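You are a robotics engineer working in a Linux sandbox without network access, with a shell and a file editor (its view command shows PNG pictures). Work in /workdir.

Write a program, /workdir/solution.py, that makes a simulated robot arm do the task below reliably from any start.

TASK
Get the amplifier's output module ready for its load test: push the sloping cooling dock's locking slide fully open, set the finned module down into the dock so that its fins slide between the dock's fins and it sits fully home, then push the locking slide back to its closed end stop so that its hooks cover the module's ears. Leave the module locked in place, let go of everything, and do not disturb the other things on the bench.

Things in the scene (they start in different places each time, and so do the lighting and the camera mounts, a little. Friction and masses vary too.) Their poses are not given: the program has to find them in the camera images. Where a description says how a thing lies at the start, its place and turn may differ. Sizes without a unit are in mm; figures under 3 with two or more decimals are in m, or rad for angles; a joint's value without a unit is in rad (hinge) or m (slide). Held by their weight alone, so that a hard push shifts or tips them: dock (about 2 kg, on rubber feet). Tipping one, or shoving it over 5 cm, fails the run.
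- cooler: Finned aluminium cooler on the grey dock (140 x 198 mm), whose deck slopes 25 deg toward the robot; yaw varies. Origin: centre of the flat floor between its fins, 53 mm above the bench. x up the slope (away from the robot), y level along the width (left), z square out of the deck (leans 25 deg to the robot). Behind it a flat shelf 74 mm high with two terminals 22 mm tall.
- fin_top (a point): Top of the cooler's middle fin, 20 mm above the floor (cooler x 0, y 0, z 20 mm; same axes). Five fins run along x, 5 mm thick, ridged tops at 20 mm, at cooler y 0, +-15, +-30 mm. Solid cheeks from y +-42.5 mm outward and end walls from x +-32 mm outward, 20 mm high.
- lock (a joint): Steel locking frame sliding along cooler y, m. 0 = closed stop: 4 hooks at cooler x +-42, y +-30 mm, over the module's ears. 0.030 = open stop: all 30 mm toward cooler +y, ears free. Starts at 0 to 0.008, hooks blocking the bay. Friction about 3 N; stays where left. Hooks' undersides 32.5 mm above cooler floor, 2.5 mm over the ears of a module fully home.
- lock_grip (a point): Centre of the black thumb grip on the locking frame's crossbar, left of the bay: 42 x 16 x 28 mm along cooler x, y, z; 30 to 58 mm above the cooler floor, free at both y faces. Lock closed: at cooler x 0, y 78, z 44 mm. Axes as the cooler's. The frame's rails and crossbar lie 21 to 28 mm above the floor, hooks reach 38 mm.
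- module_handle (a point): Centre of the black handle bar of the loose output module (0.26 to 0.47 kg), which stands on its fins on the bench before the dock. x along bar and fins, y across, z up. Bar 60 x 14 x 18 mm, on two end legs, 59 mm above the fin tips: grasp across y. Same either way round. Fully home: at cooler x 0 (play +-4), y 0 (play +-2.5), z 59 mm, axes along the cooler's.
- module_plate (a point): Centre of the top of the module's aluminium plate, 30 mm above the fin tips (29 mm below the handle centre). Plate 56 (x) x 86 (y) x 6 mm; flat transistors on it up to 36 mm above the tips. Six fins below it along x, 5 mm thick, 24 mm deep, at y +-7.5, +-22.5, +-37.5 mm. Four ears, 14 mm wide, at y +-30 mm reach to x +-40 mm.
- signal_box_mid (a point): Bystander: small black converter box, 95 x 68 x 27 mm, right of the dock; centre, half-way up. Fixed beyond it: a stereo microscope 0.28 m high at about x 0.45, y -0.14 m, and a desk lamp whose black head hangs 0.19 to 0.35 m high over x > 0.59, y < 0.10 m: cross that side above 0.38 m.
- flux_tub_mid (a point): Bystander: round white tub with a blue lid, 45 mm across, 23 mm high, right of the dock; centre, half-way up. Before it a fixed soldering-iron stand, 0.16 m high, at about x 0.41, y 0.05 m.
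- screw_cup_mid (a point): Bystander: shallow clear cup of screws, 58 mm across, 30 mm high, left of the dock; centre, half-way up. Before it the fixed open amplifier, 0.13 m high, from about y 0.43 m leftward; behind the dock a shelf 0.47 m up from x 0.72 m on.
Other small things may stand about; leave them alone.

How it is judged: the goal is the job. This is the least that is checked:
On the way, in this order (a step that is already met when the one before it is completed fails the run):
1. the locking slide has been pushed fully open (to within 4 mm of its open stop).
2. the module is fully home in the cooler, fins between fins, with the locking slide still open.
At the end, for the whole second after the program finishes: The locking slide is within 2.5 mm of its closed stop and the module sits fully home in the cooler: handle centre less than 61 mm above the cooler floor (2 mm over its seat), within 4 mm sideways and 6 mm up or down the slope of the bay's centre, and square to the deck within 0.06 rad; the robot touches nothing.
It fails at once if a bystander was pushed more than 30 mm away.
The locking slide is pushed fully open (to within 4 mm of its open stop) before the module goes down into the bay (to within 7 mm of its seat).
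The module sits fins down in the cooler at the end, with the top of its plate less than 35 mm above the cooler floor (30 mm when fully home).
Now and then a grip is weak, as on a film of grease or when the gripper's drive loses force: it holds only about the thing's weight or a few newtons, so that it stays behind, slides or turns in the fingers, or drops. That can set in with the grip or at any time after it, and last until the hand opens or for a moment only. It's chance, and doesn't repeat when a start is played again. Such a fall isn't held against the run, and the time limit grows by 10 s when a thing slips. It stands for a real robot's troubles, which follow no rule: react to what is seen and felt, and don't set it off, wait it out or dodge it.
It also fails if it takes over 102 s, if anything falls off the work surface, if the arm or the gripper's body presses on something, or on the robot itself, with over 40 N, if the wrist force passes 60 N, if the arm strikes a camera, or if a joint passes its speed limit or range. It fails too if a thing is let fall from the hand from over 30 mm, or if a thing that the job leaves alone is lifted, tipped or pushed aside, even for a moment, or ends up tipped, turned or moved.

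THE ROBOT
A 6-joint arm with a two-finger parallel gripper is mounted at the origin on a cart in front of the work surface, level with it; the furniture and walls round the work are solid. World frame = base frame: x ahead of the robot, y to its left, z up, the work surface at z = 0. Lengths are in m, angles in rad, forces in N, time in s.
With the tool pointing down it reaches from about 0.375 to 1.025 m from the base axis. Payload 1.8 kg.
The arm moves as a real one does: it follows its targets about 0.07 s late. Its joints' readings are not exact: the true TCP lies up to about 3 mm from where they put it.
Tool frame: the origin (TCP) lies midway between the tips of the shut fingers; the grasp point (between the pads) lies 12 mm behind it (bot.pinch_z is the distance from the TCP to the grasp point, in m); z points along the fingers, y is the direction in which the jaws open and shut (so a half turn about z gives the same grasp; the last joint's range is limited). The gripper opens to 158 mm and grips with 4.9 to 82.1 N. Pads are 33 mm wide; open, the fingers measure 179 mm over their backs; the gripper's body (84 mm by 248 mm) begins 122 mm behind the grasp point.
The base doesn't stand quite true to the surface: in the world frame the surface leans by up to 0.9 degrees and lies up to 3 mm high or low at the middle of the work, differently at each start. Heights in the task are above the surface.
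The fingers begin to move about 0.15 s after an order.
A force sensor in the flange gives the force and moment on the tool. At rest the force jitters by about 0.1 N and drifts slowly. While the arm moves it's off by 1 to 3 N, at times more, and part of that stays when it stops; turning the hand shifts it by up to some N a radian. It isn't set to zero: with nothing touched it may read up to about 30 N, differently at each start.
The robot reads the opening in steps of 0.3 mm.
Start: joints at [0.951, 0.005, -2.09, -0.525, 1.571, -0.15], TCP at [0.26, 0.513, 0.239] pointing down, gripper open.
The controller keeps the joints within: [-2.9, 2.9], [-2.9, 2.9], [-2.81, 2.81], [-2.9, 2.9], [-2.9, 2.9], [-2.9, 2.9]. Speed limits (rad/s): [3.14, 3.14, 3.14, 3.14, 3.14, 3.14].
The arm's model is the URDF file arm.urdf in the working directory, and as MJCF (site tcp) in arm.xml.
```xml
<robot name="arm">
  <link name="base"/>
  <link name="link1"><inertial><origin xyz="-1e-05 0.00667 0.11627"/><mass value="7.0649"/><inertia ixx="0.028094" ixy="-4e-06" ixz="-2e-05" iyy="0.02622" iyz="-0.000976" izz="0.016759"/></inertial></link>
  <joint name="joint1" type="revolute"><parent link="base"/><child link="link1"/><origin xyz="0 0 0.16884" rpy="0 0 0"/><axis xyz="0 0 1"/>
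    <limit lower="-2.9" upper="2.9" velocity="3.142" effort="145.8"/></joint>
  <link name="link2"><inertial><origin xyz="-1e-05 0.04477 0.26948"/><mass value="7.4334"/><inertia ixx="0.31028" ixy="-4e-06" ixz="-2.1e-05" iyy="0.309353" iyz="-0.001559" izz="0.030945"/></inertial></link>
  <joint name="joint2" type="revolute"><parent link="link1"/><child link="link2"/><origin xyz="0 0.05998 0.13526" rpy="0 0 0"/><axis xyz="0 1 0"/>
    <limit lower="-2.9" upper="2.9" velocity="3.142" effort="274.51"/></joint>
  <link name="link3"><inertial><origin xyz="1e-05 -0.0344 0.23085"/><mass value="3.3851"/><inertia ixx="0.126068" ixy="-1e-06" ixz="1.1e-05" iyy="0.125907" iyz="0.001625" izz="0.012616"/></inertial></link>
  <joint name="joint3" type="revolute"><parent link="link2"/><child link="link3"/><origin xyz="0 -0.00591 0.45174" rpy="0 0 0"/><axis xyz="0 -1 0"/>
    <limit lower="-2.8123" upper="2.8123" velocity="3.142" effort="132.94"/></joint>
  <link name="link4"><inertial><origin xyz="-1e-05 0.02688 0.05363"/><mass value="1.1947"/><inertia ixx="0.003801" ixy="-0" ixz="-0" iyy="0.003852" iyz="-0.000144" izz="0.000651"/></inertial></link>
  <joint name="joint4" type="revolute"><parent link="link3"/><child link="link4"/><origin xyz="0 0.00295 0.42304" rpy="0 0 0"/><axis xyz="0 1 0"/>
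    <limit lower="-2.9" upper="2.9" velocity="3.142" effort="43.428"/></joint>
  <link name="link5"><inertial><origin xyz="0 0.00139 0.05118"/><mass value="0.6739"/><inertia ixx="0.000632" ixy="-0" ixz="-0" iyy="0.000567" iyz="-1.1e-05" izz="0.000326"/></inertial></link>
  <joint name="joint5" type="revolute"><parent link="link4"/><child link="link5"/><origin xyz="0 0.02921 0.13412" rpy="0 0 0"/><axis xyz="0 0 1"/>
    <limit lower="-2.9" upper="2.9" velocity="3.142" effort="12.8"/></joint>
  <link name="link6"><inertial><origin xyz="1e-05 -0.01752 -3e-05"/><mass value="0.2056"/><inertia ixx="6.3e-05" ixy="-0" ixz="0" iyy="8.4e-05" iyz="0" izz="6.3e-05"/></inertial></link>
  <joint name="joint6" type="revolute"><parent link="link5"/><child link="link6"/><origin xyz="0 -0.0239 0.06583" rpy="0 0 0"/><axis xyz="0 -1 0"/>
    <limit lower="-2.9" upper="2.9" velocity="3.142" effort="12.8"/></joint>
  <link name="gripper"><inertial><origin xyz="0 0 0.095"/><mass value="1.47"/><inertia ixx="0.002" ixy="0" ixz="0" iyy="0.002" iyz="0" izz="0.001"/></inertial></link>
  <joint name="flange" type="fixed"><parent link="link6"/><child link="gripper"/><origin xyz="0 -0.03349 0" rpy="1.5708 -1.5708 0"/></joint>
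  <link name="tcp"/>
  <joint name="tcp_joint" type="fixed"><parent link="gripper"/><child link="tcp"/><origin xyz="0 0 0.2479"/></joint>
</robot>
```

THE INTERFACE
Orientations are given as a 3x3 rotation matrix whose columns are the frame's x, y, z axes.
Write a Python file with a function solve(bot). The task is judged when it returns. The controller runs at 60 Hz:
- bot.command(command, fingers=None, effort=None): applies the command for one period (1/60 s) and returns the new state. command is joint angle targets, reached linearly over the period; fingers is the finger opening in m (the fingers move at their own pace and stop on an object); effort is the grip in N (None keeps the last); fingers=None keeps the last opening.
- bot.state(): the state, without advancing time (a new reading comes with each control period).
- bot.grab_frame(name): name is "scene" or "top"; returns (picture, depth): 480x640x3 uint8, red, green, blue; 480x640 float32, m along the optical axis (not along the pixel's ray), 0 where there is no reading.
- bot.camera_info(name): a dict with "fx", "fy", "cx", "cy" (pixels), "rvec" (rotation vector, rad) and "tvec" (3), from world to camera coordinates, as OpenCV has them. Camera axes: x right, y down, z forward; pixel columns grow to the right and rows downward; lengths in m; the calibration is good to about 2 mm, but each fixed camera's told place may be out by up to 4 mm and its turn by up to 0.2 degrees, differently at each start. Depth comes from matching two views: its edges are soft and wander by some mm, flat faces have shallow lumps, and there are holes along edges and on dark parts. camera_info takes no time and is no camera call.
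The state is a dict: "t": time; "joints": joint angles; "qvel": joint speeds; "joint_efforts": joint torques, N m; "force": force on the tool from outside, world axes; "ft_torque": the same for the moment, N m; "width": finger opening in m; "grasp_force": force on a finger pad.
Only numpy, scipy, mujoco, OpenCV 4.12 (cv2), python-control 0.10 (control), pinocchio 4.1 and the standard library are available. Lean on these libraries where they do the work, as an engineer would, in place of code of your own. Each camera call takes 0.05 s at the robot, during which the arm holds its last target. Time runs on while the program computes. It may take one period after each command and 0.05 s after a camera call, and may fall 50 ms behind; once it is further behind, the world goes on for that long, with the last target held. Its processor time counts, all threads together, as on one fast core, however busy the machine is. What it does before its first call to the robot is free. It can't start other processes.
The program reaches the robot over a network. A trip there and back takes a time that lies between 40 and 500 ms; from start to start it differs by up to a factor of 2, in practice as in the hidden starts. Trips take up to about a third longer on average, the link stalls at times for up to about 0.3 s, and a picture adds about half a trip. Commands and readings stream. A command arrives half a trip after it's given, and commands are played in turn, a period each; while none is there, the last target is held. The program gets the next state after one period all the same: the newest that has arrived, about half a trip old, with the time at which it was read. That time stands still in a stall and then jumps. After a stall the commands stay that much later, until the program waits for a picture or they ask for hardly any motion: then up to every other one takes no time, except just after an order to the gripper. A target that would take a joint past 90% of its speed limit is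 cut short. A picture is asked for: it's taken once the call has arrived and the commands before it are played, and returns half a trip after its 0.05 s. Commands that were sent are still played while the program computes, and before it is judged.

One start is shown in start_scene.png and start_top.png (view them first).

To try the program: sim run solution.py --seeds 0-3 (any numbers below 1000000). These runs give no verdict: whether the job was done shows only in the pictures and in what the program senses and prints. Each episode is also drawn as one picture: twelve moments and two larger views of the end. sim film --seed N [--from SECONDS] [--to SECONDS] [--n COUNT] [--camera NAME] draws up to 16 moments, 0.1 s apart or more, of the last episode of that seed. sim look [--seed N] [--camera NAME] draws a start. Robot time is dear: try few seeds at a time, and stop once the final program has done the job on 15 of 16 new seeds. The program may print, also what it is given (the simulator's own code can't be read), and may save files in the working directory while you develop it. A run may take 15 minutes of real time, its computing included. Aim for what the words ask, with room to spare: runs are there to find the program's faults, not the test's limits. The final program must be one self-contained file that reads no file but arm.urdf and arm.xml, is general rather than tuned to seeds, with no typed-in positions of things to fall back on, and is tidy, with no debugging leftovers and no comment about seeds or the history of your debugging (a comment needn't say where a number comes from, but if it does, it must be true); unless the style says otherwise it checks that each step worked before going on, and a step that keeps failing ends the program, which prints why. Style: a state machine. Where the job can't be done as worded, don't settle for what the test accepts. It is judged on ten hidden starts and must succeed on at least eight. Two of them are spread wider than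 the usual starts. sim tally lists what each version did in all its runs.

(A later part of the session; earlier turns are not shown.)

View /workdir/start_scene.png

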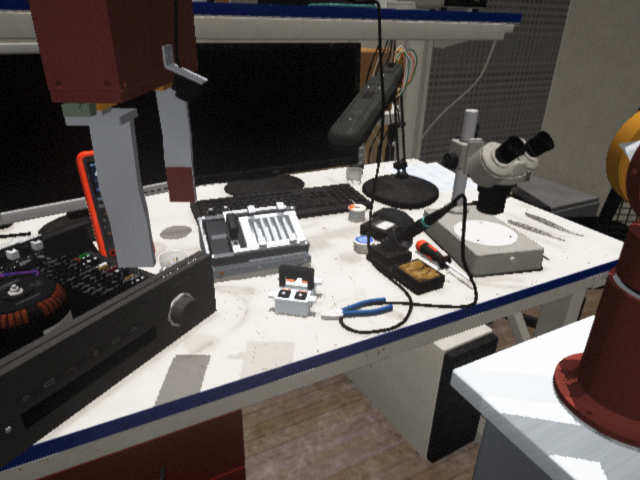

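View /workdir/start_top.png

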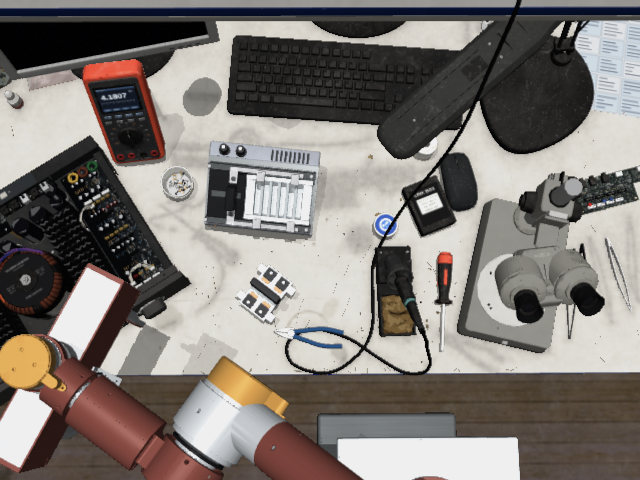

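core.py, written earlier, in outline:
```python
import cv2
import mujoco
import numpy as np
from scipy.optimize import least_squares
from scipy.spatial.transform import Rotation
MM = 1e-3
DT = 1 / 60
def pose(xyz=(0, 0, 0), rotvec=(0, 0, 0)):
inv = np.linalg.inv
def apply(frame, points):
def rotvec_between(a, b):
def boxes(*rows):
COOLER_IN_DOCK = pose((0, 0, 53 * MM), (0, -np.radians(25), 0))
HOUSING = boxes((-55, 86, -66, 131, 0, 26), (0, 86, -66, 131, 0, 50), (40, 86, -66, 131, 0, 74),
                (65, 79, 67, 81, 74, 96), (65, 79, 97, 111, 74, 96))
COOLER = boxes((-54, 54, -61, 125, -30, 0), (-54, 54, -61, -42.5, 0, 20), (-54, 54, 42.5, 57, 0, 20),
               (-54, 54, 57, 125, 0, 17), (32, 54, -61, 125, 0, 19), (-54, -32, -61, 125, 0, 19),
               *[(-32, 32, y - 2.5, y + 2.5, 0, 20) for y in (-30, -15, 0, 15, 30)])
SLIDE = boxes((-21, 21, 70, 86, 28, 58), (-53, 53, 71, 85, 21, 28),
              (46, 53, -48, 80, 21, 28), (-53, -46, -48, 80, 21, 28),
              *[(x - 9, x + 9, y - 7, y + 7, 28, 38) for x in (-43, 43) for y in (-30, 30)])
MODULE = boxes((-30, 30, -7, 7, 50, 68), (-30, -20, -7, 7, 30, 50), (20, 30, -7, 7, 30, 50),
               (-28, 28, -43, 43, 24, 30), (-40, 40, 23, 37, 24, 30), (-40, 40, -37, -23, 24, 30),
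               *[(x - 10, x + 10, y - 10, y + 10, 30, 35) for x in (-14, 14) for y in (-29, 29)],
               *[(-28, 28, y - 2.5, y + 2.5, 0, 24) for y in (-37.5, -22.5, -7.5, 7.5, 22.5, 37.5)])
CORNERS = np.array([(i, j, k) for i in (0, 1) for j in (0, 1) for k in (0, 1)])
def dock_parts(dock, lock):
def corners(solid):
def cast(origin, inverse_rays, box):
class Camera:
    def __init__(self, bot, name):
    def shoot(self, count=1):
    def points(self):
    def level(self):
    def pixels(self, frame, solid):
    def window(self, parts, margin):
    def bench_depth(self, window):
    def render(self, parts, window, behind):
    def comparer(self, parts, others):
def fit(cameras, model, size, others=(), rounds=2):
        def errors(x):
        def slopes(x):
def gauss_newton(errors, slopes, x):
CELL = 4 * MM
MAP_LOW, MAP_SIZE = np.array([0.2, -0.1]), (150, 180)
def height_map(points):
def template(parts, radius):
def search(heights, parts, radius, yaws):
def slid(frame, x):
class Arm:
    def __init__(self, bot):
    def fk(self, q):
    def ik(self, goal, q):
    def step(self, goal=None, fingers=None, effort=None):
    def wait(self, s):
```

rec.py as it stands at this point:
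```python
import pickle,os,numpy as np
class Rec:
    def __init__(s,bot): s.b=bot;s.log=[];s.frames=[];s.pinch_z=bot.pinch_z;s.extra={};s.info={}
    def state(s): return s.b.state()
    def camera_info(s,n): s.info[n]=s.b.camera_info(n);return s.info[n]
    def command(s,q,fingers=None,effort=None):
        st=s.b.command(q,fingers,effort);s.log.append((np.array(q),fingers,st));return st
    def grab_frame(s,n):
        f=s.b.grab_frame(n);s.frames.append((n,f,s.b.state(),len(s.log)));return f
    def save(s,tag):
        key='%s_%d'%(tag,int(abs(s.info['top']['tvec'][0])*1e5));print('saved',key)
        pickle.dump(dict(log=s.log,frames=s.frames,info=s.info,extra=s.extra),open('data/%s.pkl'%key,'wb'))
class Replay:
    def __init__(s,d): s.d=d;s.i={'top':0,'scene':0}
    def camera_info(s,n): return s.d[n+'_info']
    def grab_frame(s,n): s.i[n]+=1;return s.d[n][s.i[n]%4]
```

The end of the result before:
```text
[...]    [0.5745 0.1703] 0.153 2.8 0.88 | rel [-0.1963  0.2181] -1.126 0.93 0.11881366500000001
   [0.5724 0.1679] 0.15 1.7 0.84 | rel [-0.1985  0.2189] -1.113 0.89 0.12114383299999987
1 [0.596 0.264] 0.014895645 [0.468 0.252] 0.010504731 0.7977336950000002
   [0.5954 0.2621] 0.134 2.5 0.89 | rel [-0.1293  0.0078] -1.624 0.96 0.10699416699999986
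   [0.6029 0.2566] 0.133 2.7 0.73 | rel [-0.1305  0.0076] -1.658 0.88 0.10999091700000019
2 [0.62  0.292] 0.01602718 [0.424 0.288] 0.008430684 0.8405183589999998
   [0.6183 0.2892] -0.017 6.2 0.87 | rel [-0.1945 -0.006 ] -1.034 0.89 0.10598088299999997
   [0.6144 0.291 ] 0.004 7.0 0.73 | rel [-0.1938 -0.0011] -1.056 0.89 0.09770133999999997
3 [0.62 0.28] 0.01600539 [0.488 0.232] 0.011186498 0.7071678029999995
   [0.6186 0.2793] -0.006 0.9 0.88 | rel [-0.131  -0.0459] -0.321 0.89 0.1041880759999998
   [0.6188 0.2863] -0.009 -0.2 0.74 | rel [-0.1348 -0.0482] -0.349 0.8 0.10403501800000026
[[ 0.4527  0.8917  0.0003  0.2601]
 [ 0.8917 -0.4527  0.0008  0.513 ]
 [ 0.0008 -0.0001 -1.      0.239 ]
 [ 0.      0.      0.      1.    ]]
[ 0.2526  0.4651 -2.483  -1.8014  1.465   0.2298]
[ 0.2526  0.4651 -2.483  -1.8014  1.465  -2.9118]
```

```bash
cd /workdir; cat > e1.py <<'E'
import sys;sys.path.insert(0,'/workdir')
from core import *;from rec import *
np.set_printoptions(precision=4,suppress=True)
DOWN=pose(rotvec=(np.pi,0,0))
def solve(bot):
    bot=Rec(bot)
    cams=[Camera(bot,n) for n in('top','scene')];arm=Arm(bot)
    B=[]
    for c in cams:c.shoot(2);B.append(c.level())
    H=height_map(cams[0].points())
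    d0,e=search(H,dock_parts(np.eye(4),.004),.17,np.radians(np.arange(-45,46,3)))
    m0,e2=search(H,[(np.eye(4),MODULE)],.068,np.radians(np.arange(-90,90,6)))
    D=[]
    for c,b in zip(cams,B):
        x,q=fit([c],lambda x:dock_parts(slid(d0,x),.004+x[3]*MM),4);D.append(b@slid(d0,x));lock=.004+x[3]*MM
    W=D[0].copy();W[:3,3]=(D[0][:3,3]+D[1][:3,3])/2
    C=W@COOLER_IN_DOCK;bot.extra=dict(C=C,D=D,B=B,lock=lock,marks=[])
    mark=lambda n:bot.extra['marks'].append((n,len(bot.log)))
    at=lambda x,y,z:C@pose((x*MM,y*MM,z*MM))@DOWN
    arm.step(fingers=.045,effort=20)
    y=78+lock/MM
    arm.move(at(0,y,170),.2);arm.move(at(0,y,75),.1);mark('hover');arm.wait(1.5)
    for c in cams:c.shoot(1)
    arm.move(at(0,y,38),.03);arm.wait(1);mark('down')
    for c in cams:c.shoot(1)
    arm.wait(.3)
    f0=np.array(arm.state['force'])
    g=lambda:np.linalg.norm(arm.state['force']-f0)>10
    arm.move(at(0,110,38),.02,guard=g);arm.wait(1);mark('half')
    for c in cams:c.shoot(1)
    print(arm.move(at(0,135,38),.004,guard=g,linear=True));arm.wait(1);mark('stop')
    for c in cams:c.shoot(1)
    arm.move(at(0,108,38),.02);arm.move(at(0,108,100),.08);arm.move(at(0,0,100),.08);arm.wait(1)
    for c in cams:c.shoot(1)
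    bot.save('e1')
E
sim run e1.py --seeds 0-1 --film
```

```text
seed 0: ran (26.82 s, 1.29 s of it while the program computed)
  peaks (forces smoothed over 0.04 s; joint_speed as a share of its limit): {'wrist_N': 9.85, 'joint_speed': 0.31}
  printed:
    True
    saved e1_23354
seed 1: ran (27.13 s, 1.27 s of it while the program computed)
  peaks (forces smoothed over 0.04 s; joint_speed as a share of its limit): {'wrist_N': 8.48, 'joint_speed': 0.33}
  printed:
    None
    saved e1_22429
seed 0 drawn, picture: /workdir/pics/film_6_0.png
seed 1 drawn, picture: /workdir/pics/film_6_1.png
2 run
```

```bash
cd /workdir; cat > p1.py <<'E'
from core import *;import pickle,sys
import matplotlib; matplotlib.use('Agg'); import matplotlib.pyplot as plt
class B:
    def state(s):return dict(joints=[0]*6)
a=Arm(B())
fig,ax=plt.subplots(4,2,figsize=(20,16));ims=[]
for j,f in enumerate(sys.argv[1:]):
    d=pickle.load(open(f'data/{f}.pkl','rb'));C=d['extra']['C'];L=d['log']
    cmd=np.array([(inv(C)@a.fk(l[0]))[:3,3] for l in L])*1e3;act=np.array([(inv(C)@a.fk(l[2]['joints']))[:3,3] for l in L])*1e3
    t=np.array([l[2]['t'] for l in L]);F=np.array([l[2]['force'] for l in L]);F=(F-F[0])@C[:3,:3]
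    n=np.arange(len(L));k=d['extra']['marks'][0][1]-60
    ax[0,j].plot(n[k:],cmd[k:],'--');ax[0,j].plot(n[k:],act[k:]);ax[1,j].plot(n[k:],(act-cmd)[k:]);ax[1,j].set_ylim(-8,8);ax[2,j].plot(n[k:],F[k:]);ax[3,j].plot(n[k:],(t-n/60)[k:])
    print(d['extra']['lock'],[(m,act[i-1].round(1),cmd[i-1].round(1),L[i-1][2]['width']) for m,i in d['extra']['marks']])
    ims.append(np.hstack([cv2.resize(fr[1][0][100:320,180:400,::-1],None,fx=2.2,fy=2.2) for fr in d['frames'][4:] if fr[0]=='scene'][1:]))
for x in ax.flat:x.grid()
plt.tight_layout();plt.savefig('g.png',dpi=85);cv2.imwrite('m.png',np.vstack(ims))
E
python p1.py e1_23354 e1_22429
```

View /workdir/g.png

View /workdir/m.png

View /workdir/pics/film_6_0.png

```text
0.0014269210490262182 [('hover', array([-4.9, 77.8, 78.2]), array([ 0. , 79.4, 75. ]), 0.04495), ('down', array([ 0.1, 79.5, 38. ]), array([ 0. , 79.4, 38. ]), 0.04495), ('half', array([  0.3, 109.9,  38.1]), array([ -0., 110.,  38.]), 0.04495), ('stop', array([  0.3, 129.9,  37.3]), array([ -0. , 134.4,  38. ]), 0.04495)]
0.002241957698111885 [('hover', array([-4.6, 78. , 80.5]), array([-0. , 80.2, 75. ]), 0.04495), ('down', array([ 0.1, 80.3, 38. ]), array([ 0. , 80.2, 38. ]), 0.04495), ('half', array([  0.4, 109.9,  38.1]), array([ -0., 110.,  38.]), 0.04495), ('stop', array([  1.1, 130. ,  36.8]), array([ -0., 135.,  38.]), 0.04495)]
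```

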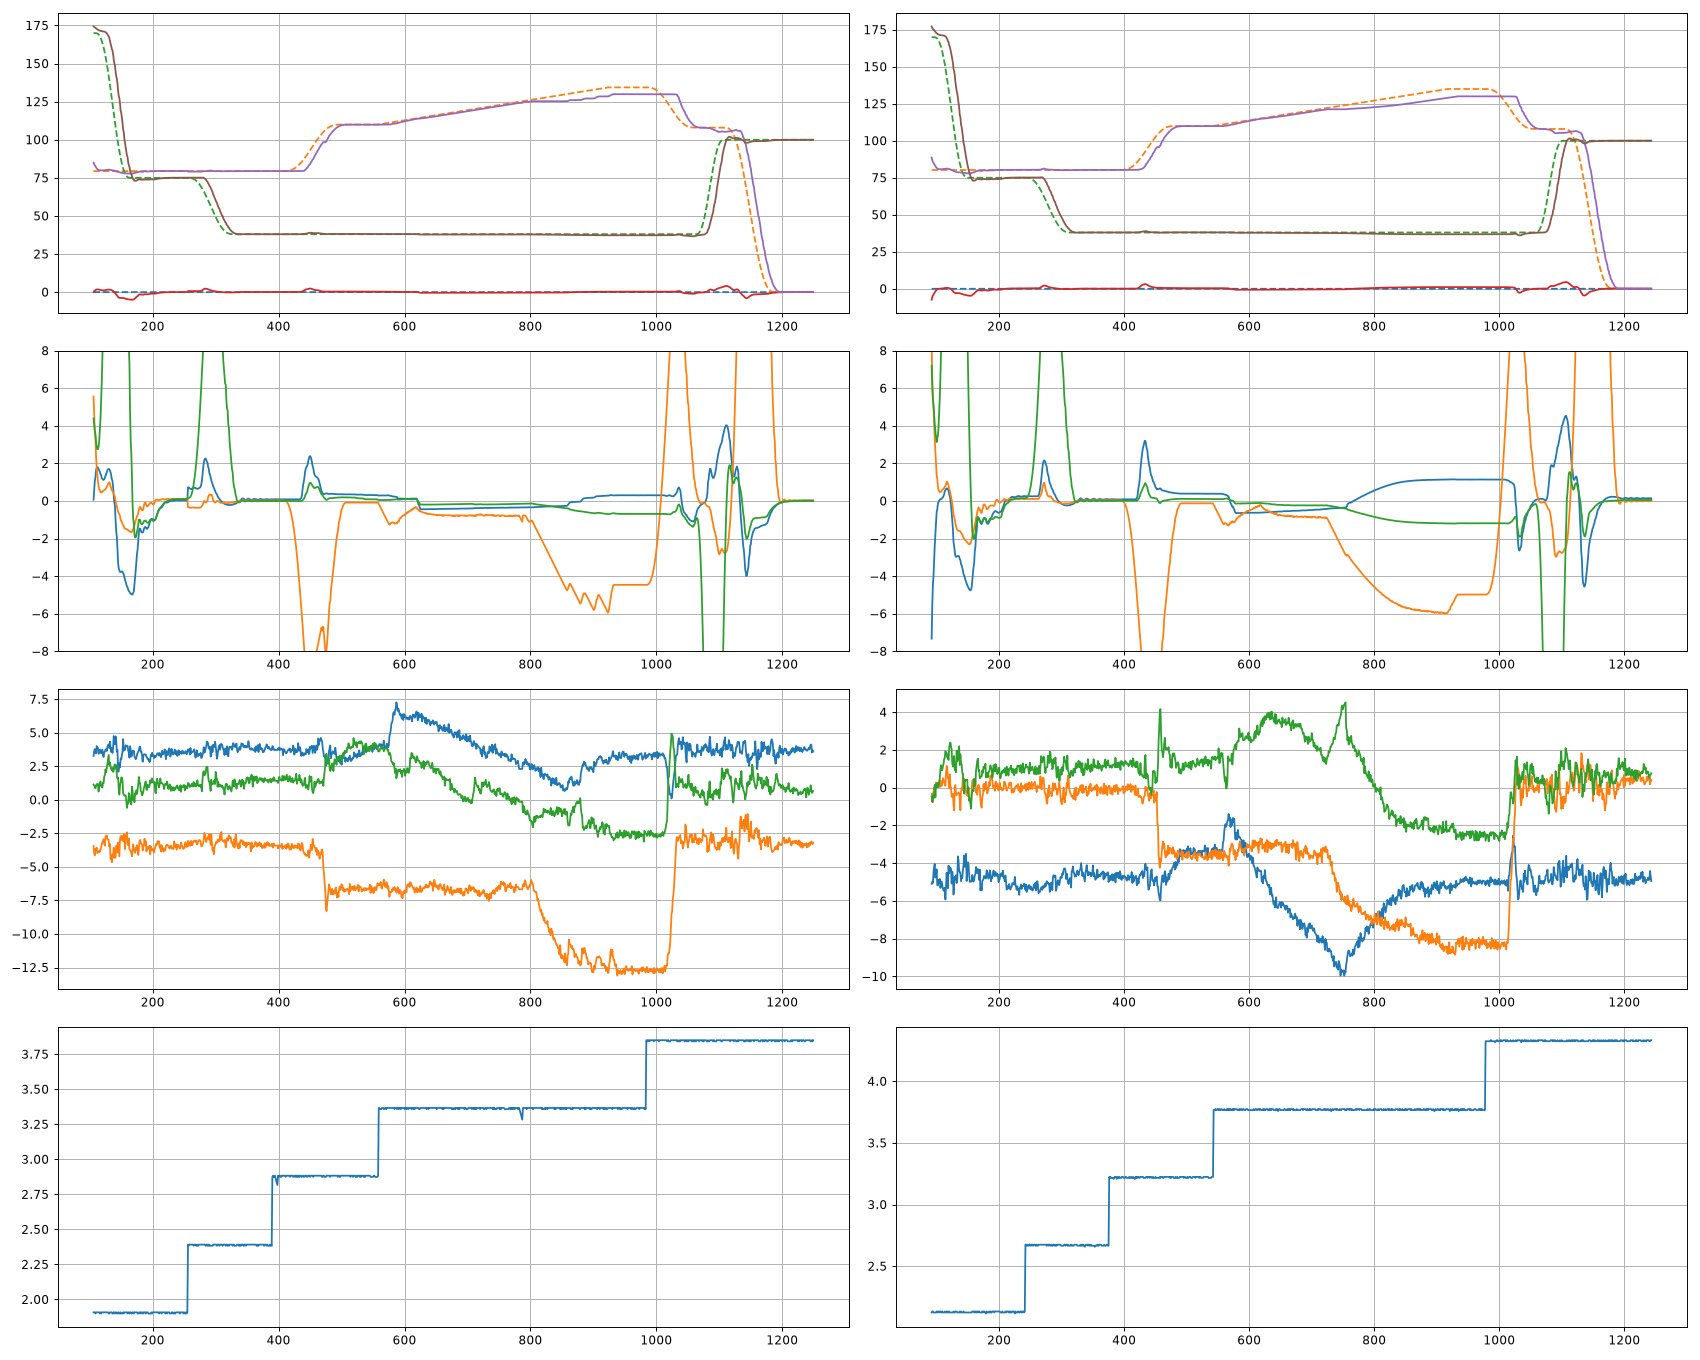

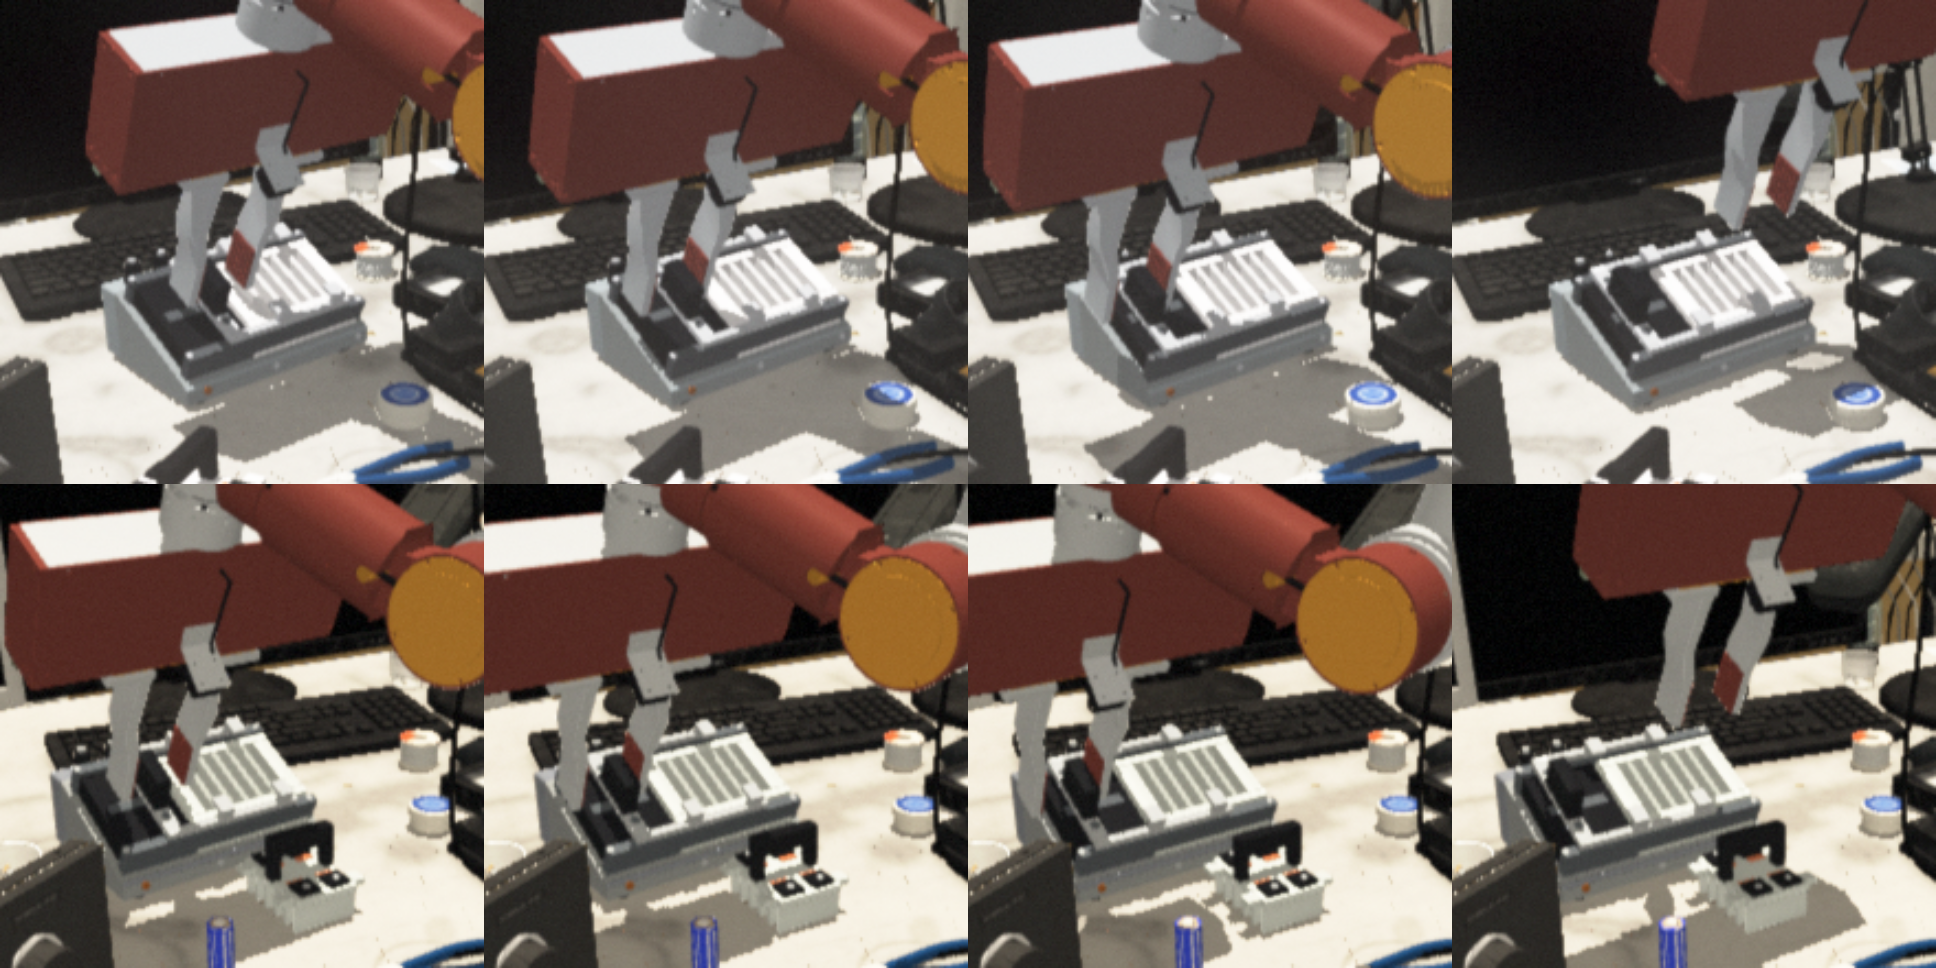

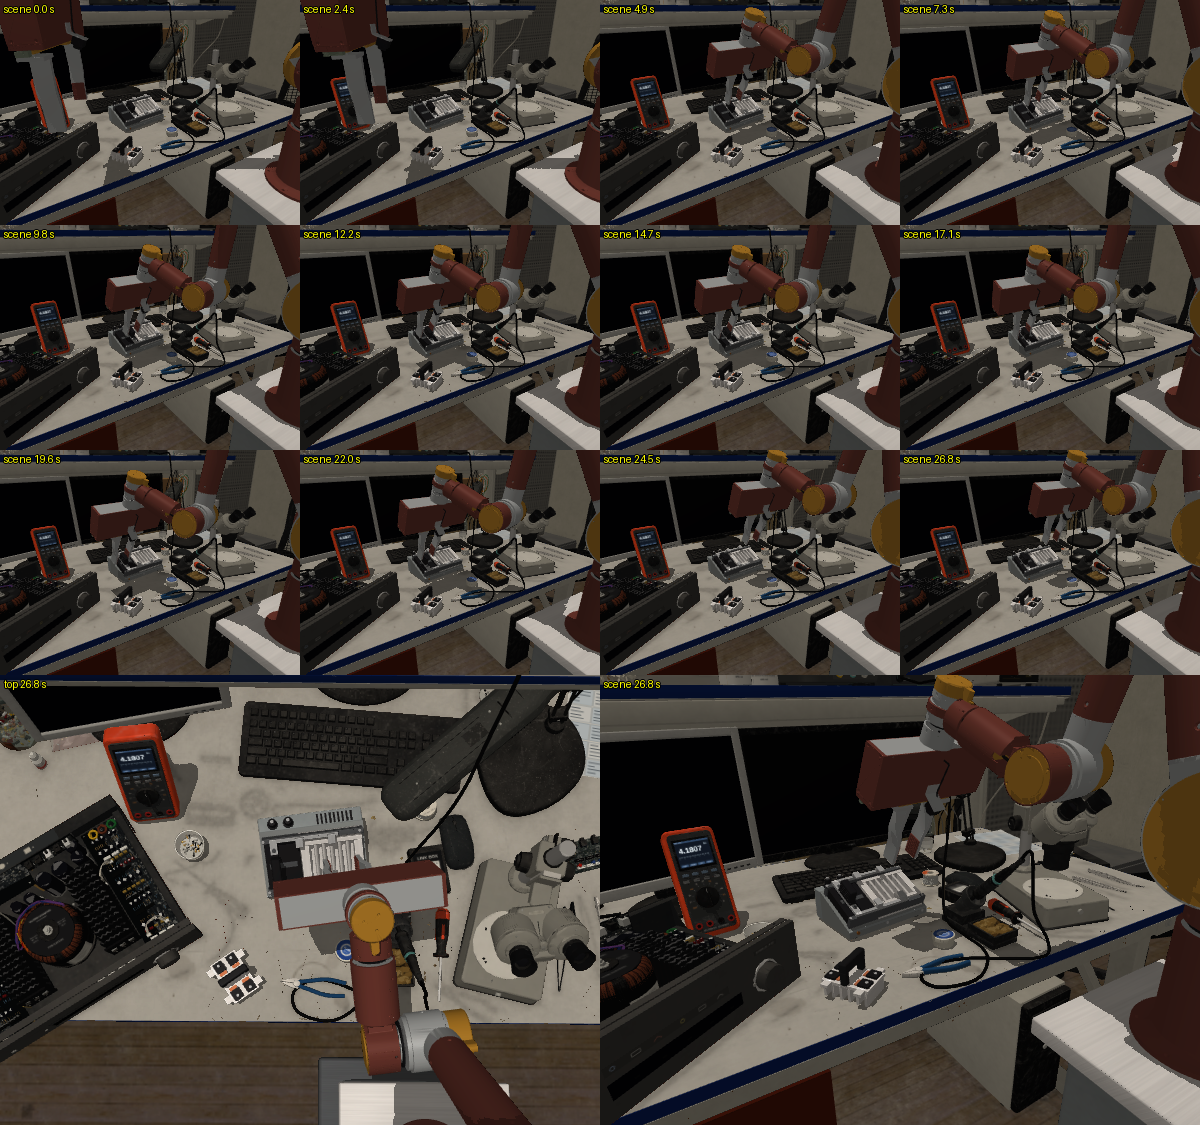

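```bash
cd /workdir; cat > p2.py <<'E'
from core import *;import pickle,sys
import matplotlib; matplotlib.use('Agg'); import matplotlib.pyplot as plt
np.set_printoptions(precision=2,suppress=True)
class B:
    def state(s):return dict(joints=[0]*6)
    def camera_info(s,n):return d['info'][n]
a=Arm(B())
fig,ax=plt.subplots(2,3,figsize=(21,16))
for j,f in enumerate(sys.argv[1:]):
    d=pickle.load(open(f'data/{f}.pkl','rb'));e=d['extra']
    for i,n in enumerate(('top','scene')):
        c=Camera(B(),n);d0=e['D'][i];c.view=c.view@e['B'][i];d0=inv(e['B'][i])@d0
        fr=[x for x in d['frames'] if x[0]==n]
        for x,l in zip(fr,(2,2,2,2,17,30,30)):
            c.depth=x[1][1];r,q=fit([c],lambda x:dock_parts(slid(d0,x),(l+x[3])*MM),4);print(n,r+[0,0,0,l],q.round(2))
        for x in fr[2:]:
            c.depth=x[1][1];W=e['C']@inv(COOLER_IN_DOCK)
            P=apply(inv(a.fk(x[2]['joints']))@W@inv(d0),c.points())*1e3
            k=(abs(P[:,0])<120)&(abs(P[:,1])<150)&(P[:,2]<(5 if x is fr[-1] else -30))&(P[:,2]>-300);P=P[k]
            if n=='scene' or x is fr[-1]:
              ax[j,0].plot(P[:,0],-P[:,2],'.',ms=1.5);ax[j,1].plot(P[:,1],-P[:,2],'.',ms=1.5)
              k=P[:,2]>-110;ax[j,2].scatter(P[k,1],P[k,0],c=-P[k,2],s=3,vmin=0,vmax=110,cmap='turbo')
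for x in ax.flat:x.grid();x.axis('equal');x.locator_params(nbins=15)
plt.tight_layout();plt.savefig('g.png',dpi=85)
E
python p2.py e1_23354 e1_22429
```

View /workdir/g.png

```text
top [0.21 0.08 0.51 2.26] 0.88
top [-0.2  -0.18 -0.36  2.72] 0.92
top [-0.47 -0.43 -0.63  2.71] 0.58
top [ 0.21 -0.26  0.26  2.72] 0.56
top [-0.3   1.1  -1.05 13.67] 0.57
top [-0.22  4.9  -0.27 29.41] 0.63
top [-1.1   4.95 -1.47 29.2 ] 0.65
scene [-0.01 -0.12 -0.02  1.25] 0.85
scene [ 0.06  0.13 -0.04  1.69] 0.85
scene [-0.03 -0.06 -0.32  1.7 ] 0.83
scene [-0.04 -0.22  0.09  1.83] 0.76
scene [ 0.15 -0.41  0.49 13.25] 0.79
scene [-1.09  4.17 -1.46 28.2 ] 0.77
scene [-0.56  4.55 -1.41 27.61] 0.85
top [-0.12  0.15 -0.04  2.82] 0.88
top [ 0.14 -0.2  -0.06  4.45] 0.9
top [0.85 0.47 1.41 3.07] 0.59
top [0.25 0.02 0.57 2.35] 0.55
top [ 0.07  0.67  0.77 17.29] 0.63
top [-0.94  8.46 -2.36 29.7 ] 0.66
top [-0.67  8.2  -2.05 28.17] 0.58
scene [0.07 0.05 0.17 2.3 ] 0.73
scene [-0.08 -0.09 -0.23  2.3 ] 0.73
scene [-0.1   0.08  0.23  1.77] 0.71
scene [ 0.02 -0.07  0.23  2.51] 0.65
scene [-0.16 -0.21  0.16 16.3 ] 0.66
scene [-0.93  7.72 -2.41 28.59] 0.67
scene [-0.88  8.63 -2.74 28.18] 0.72
```

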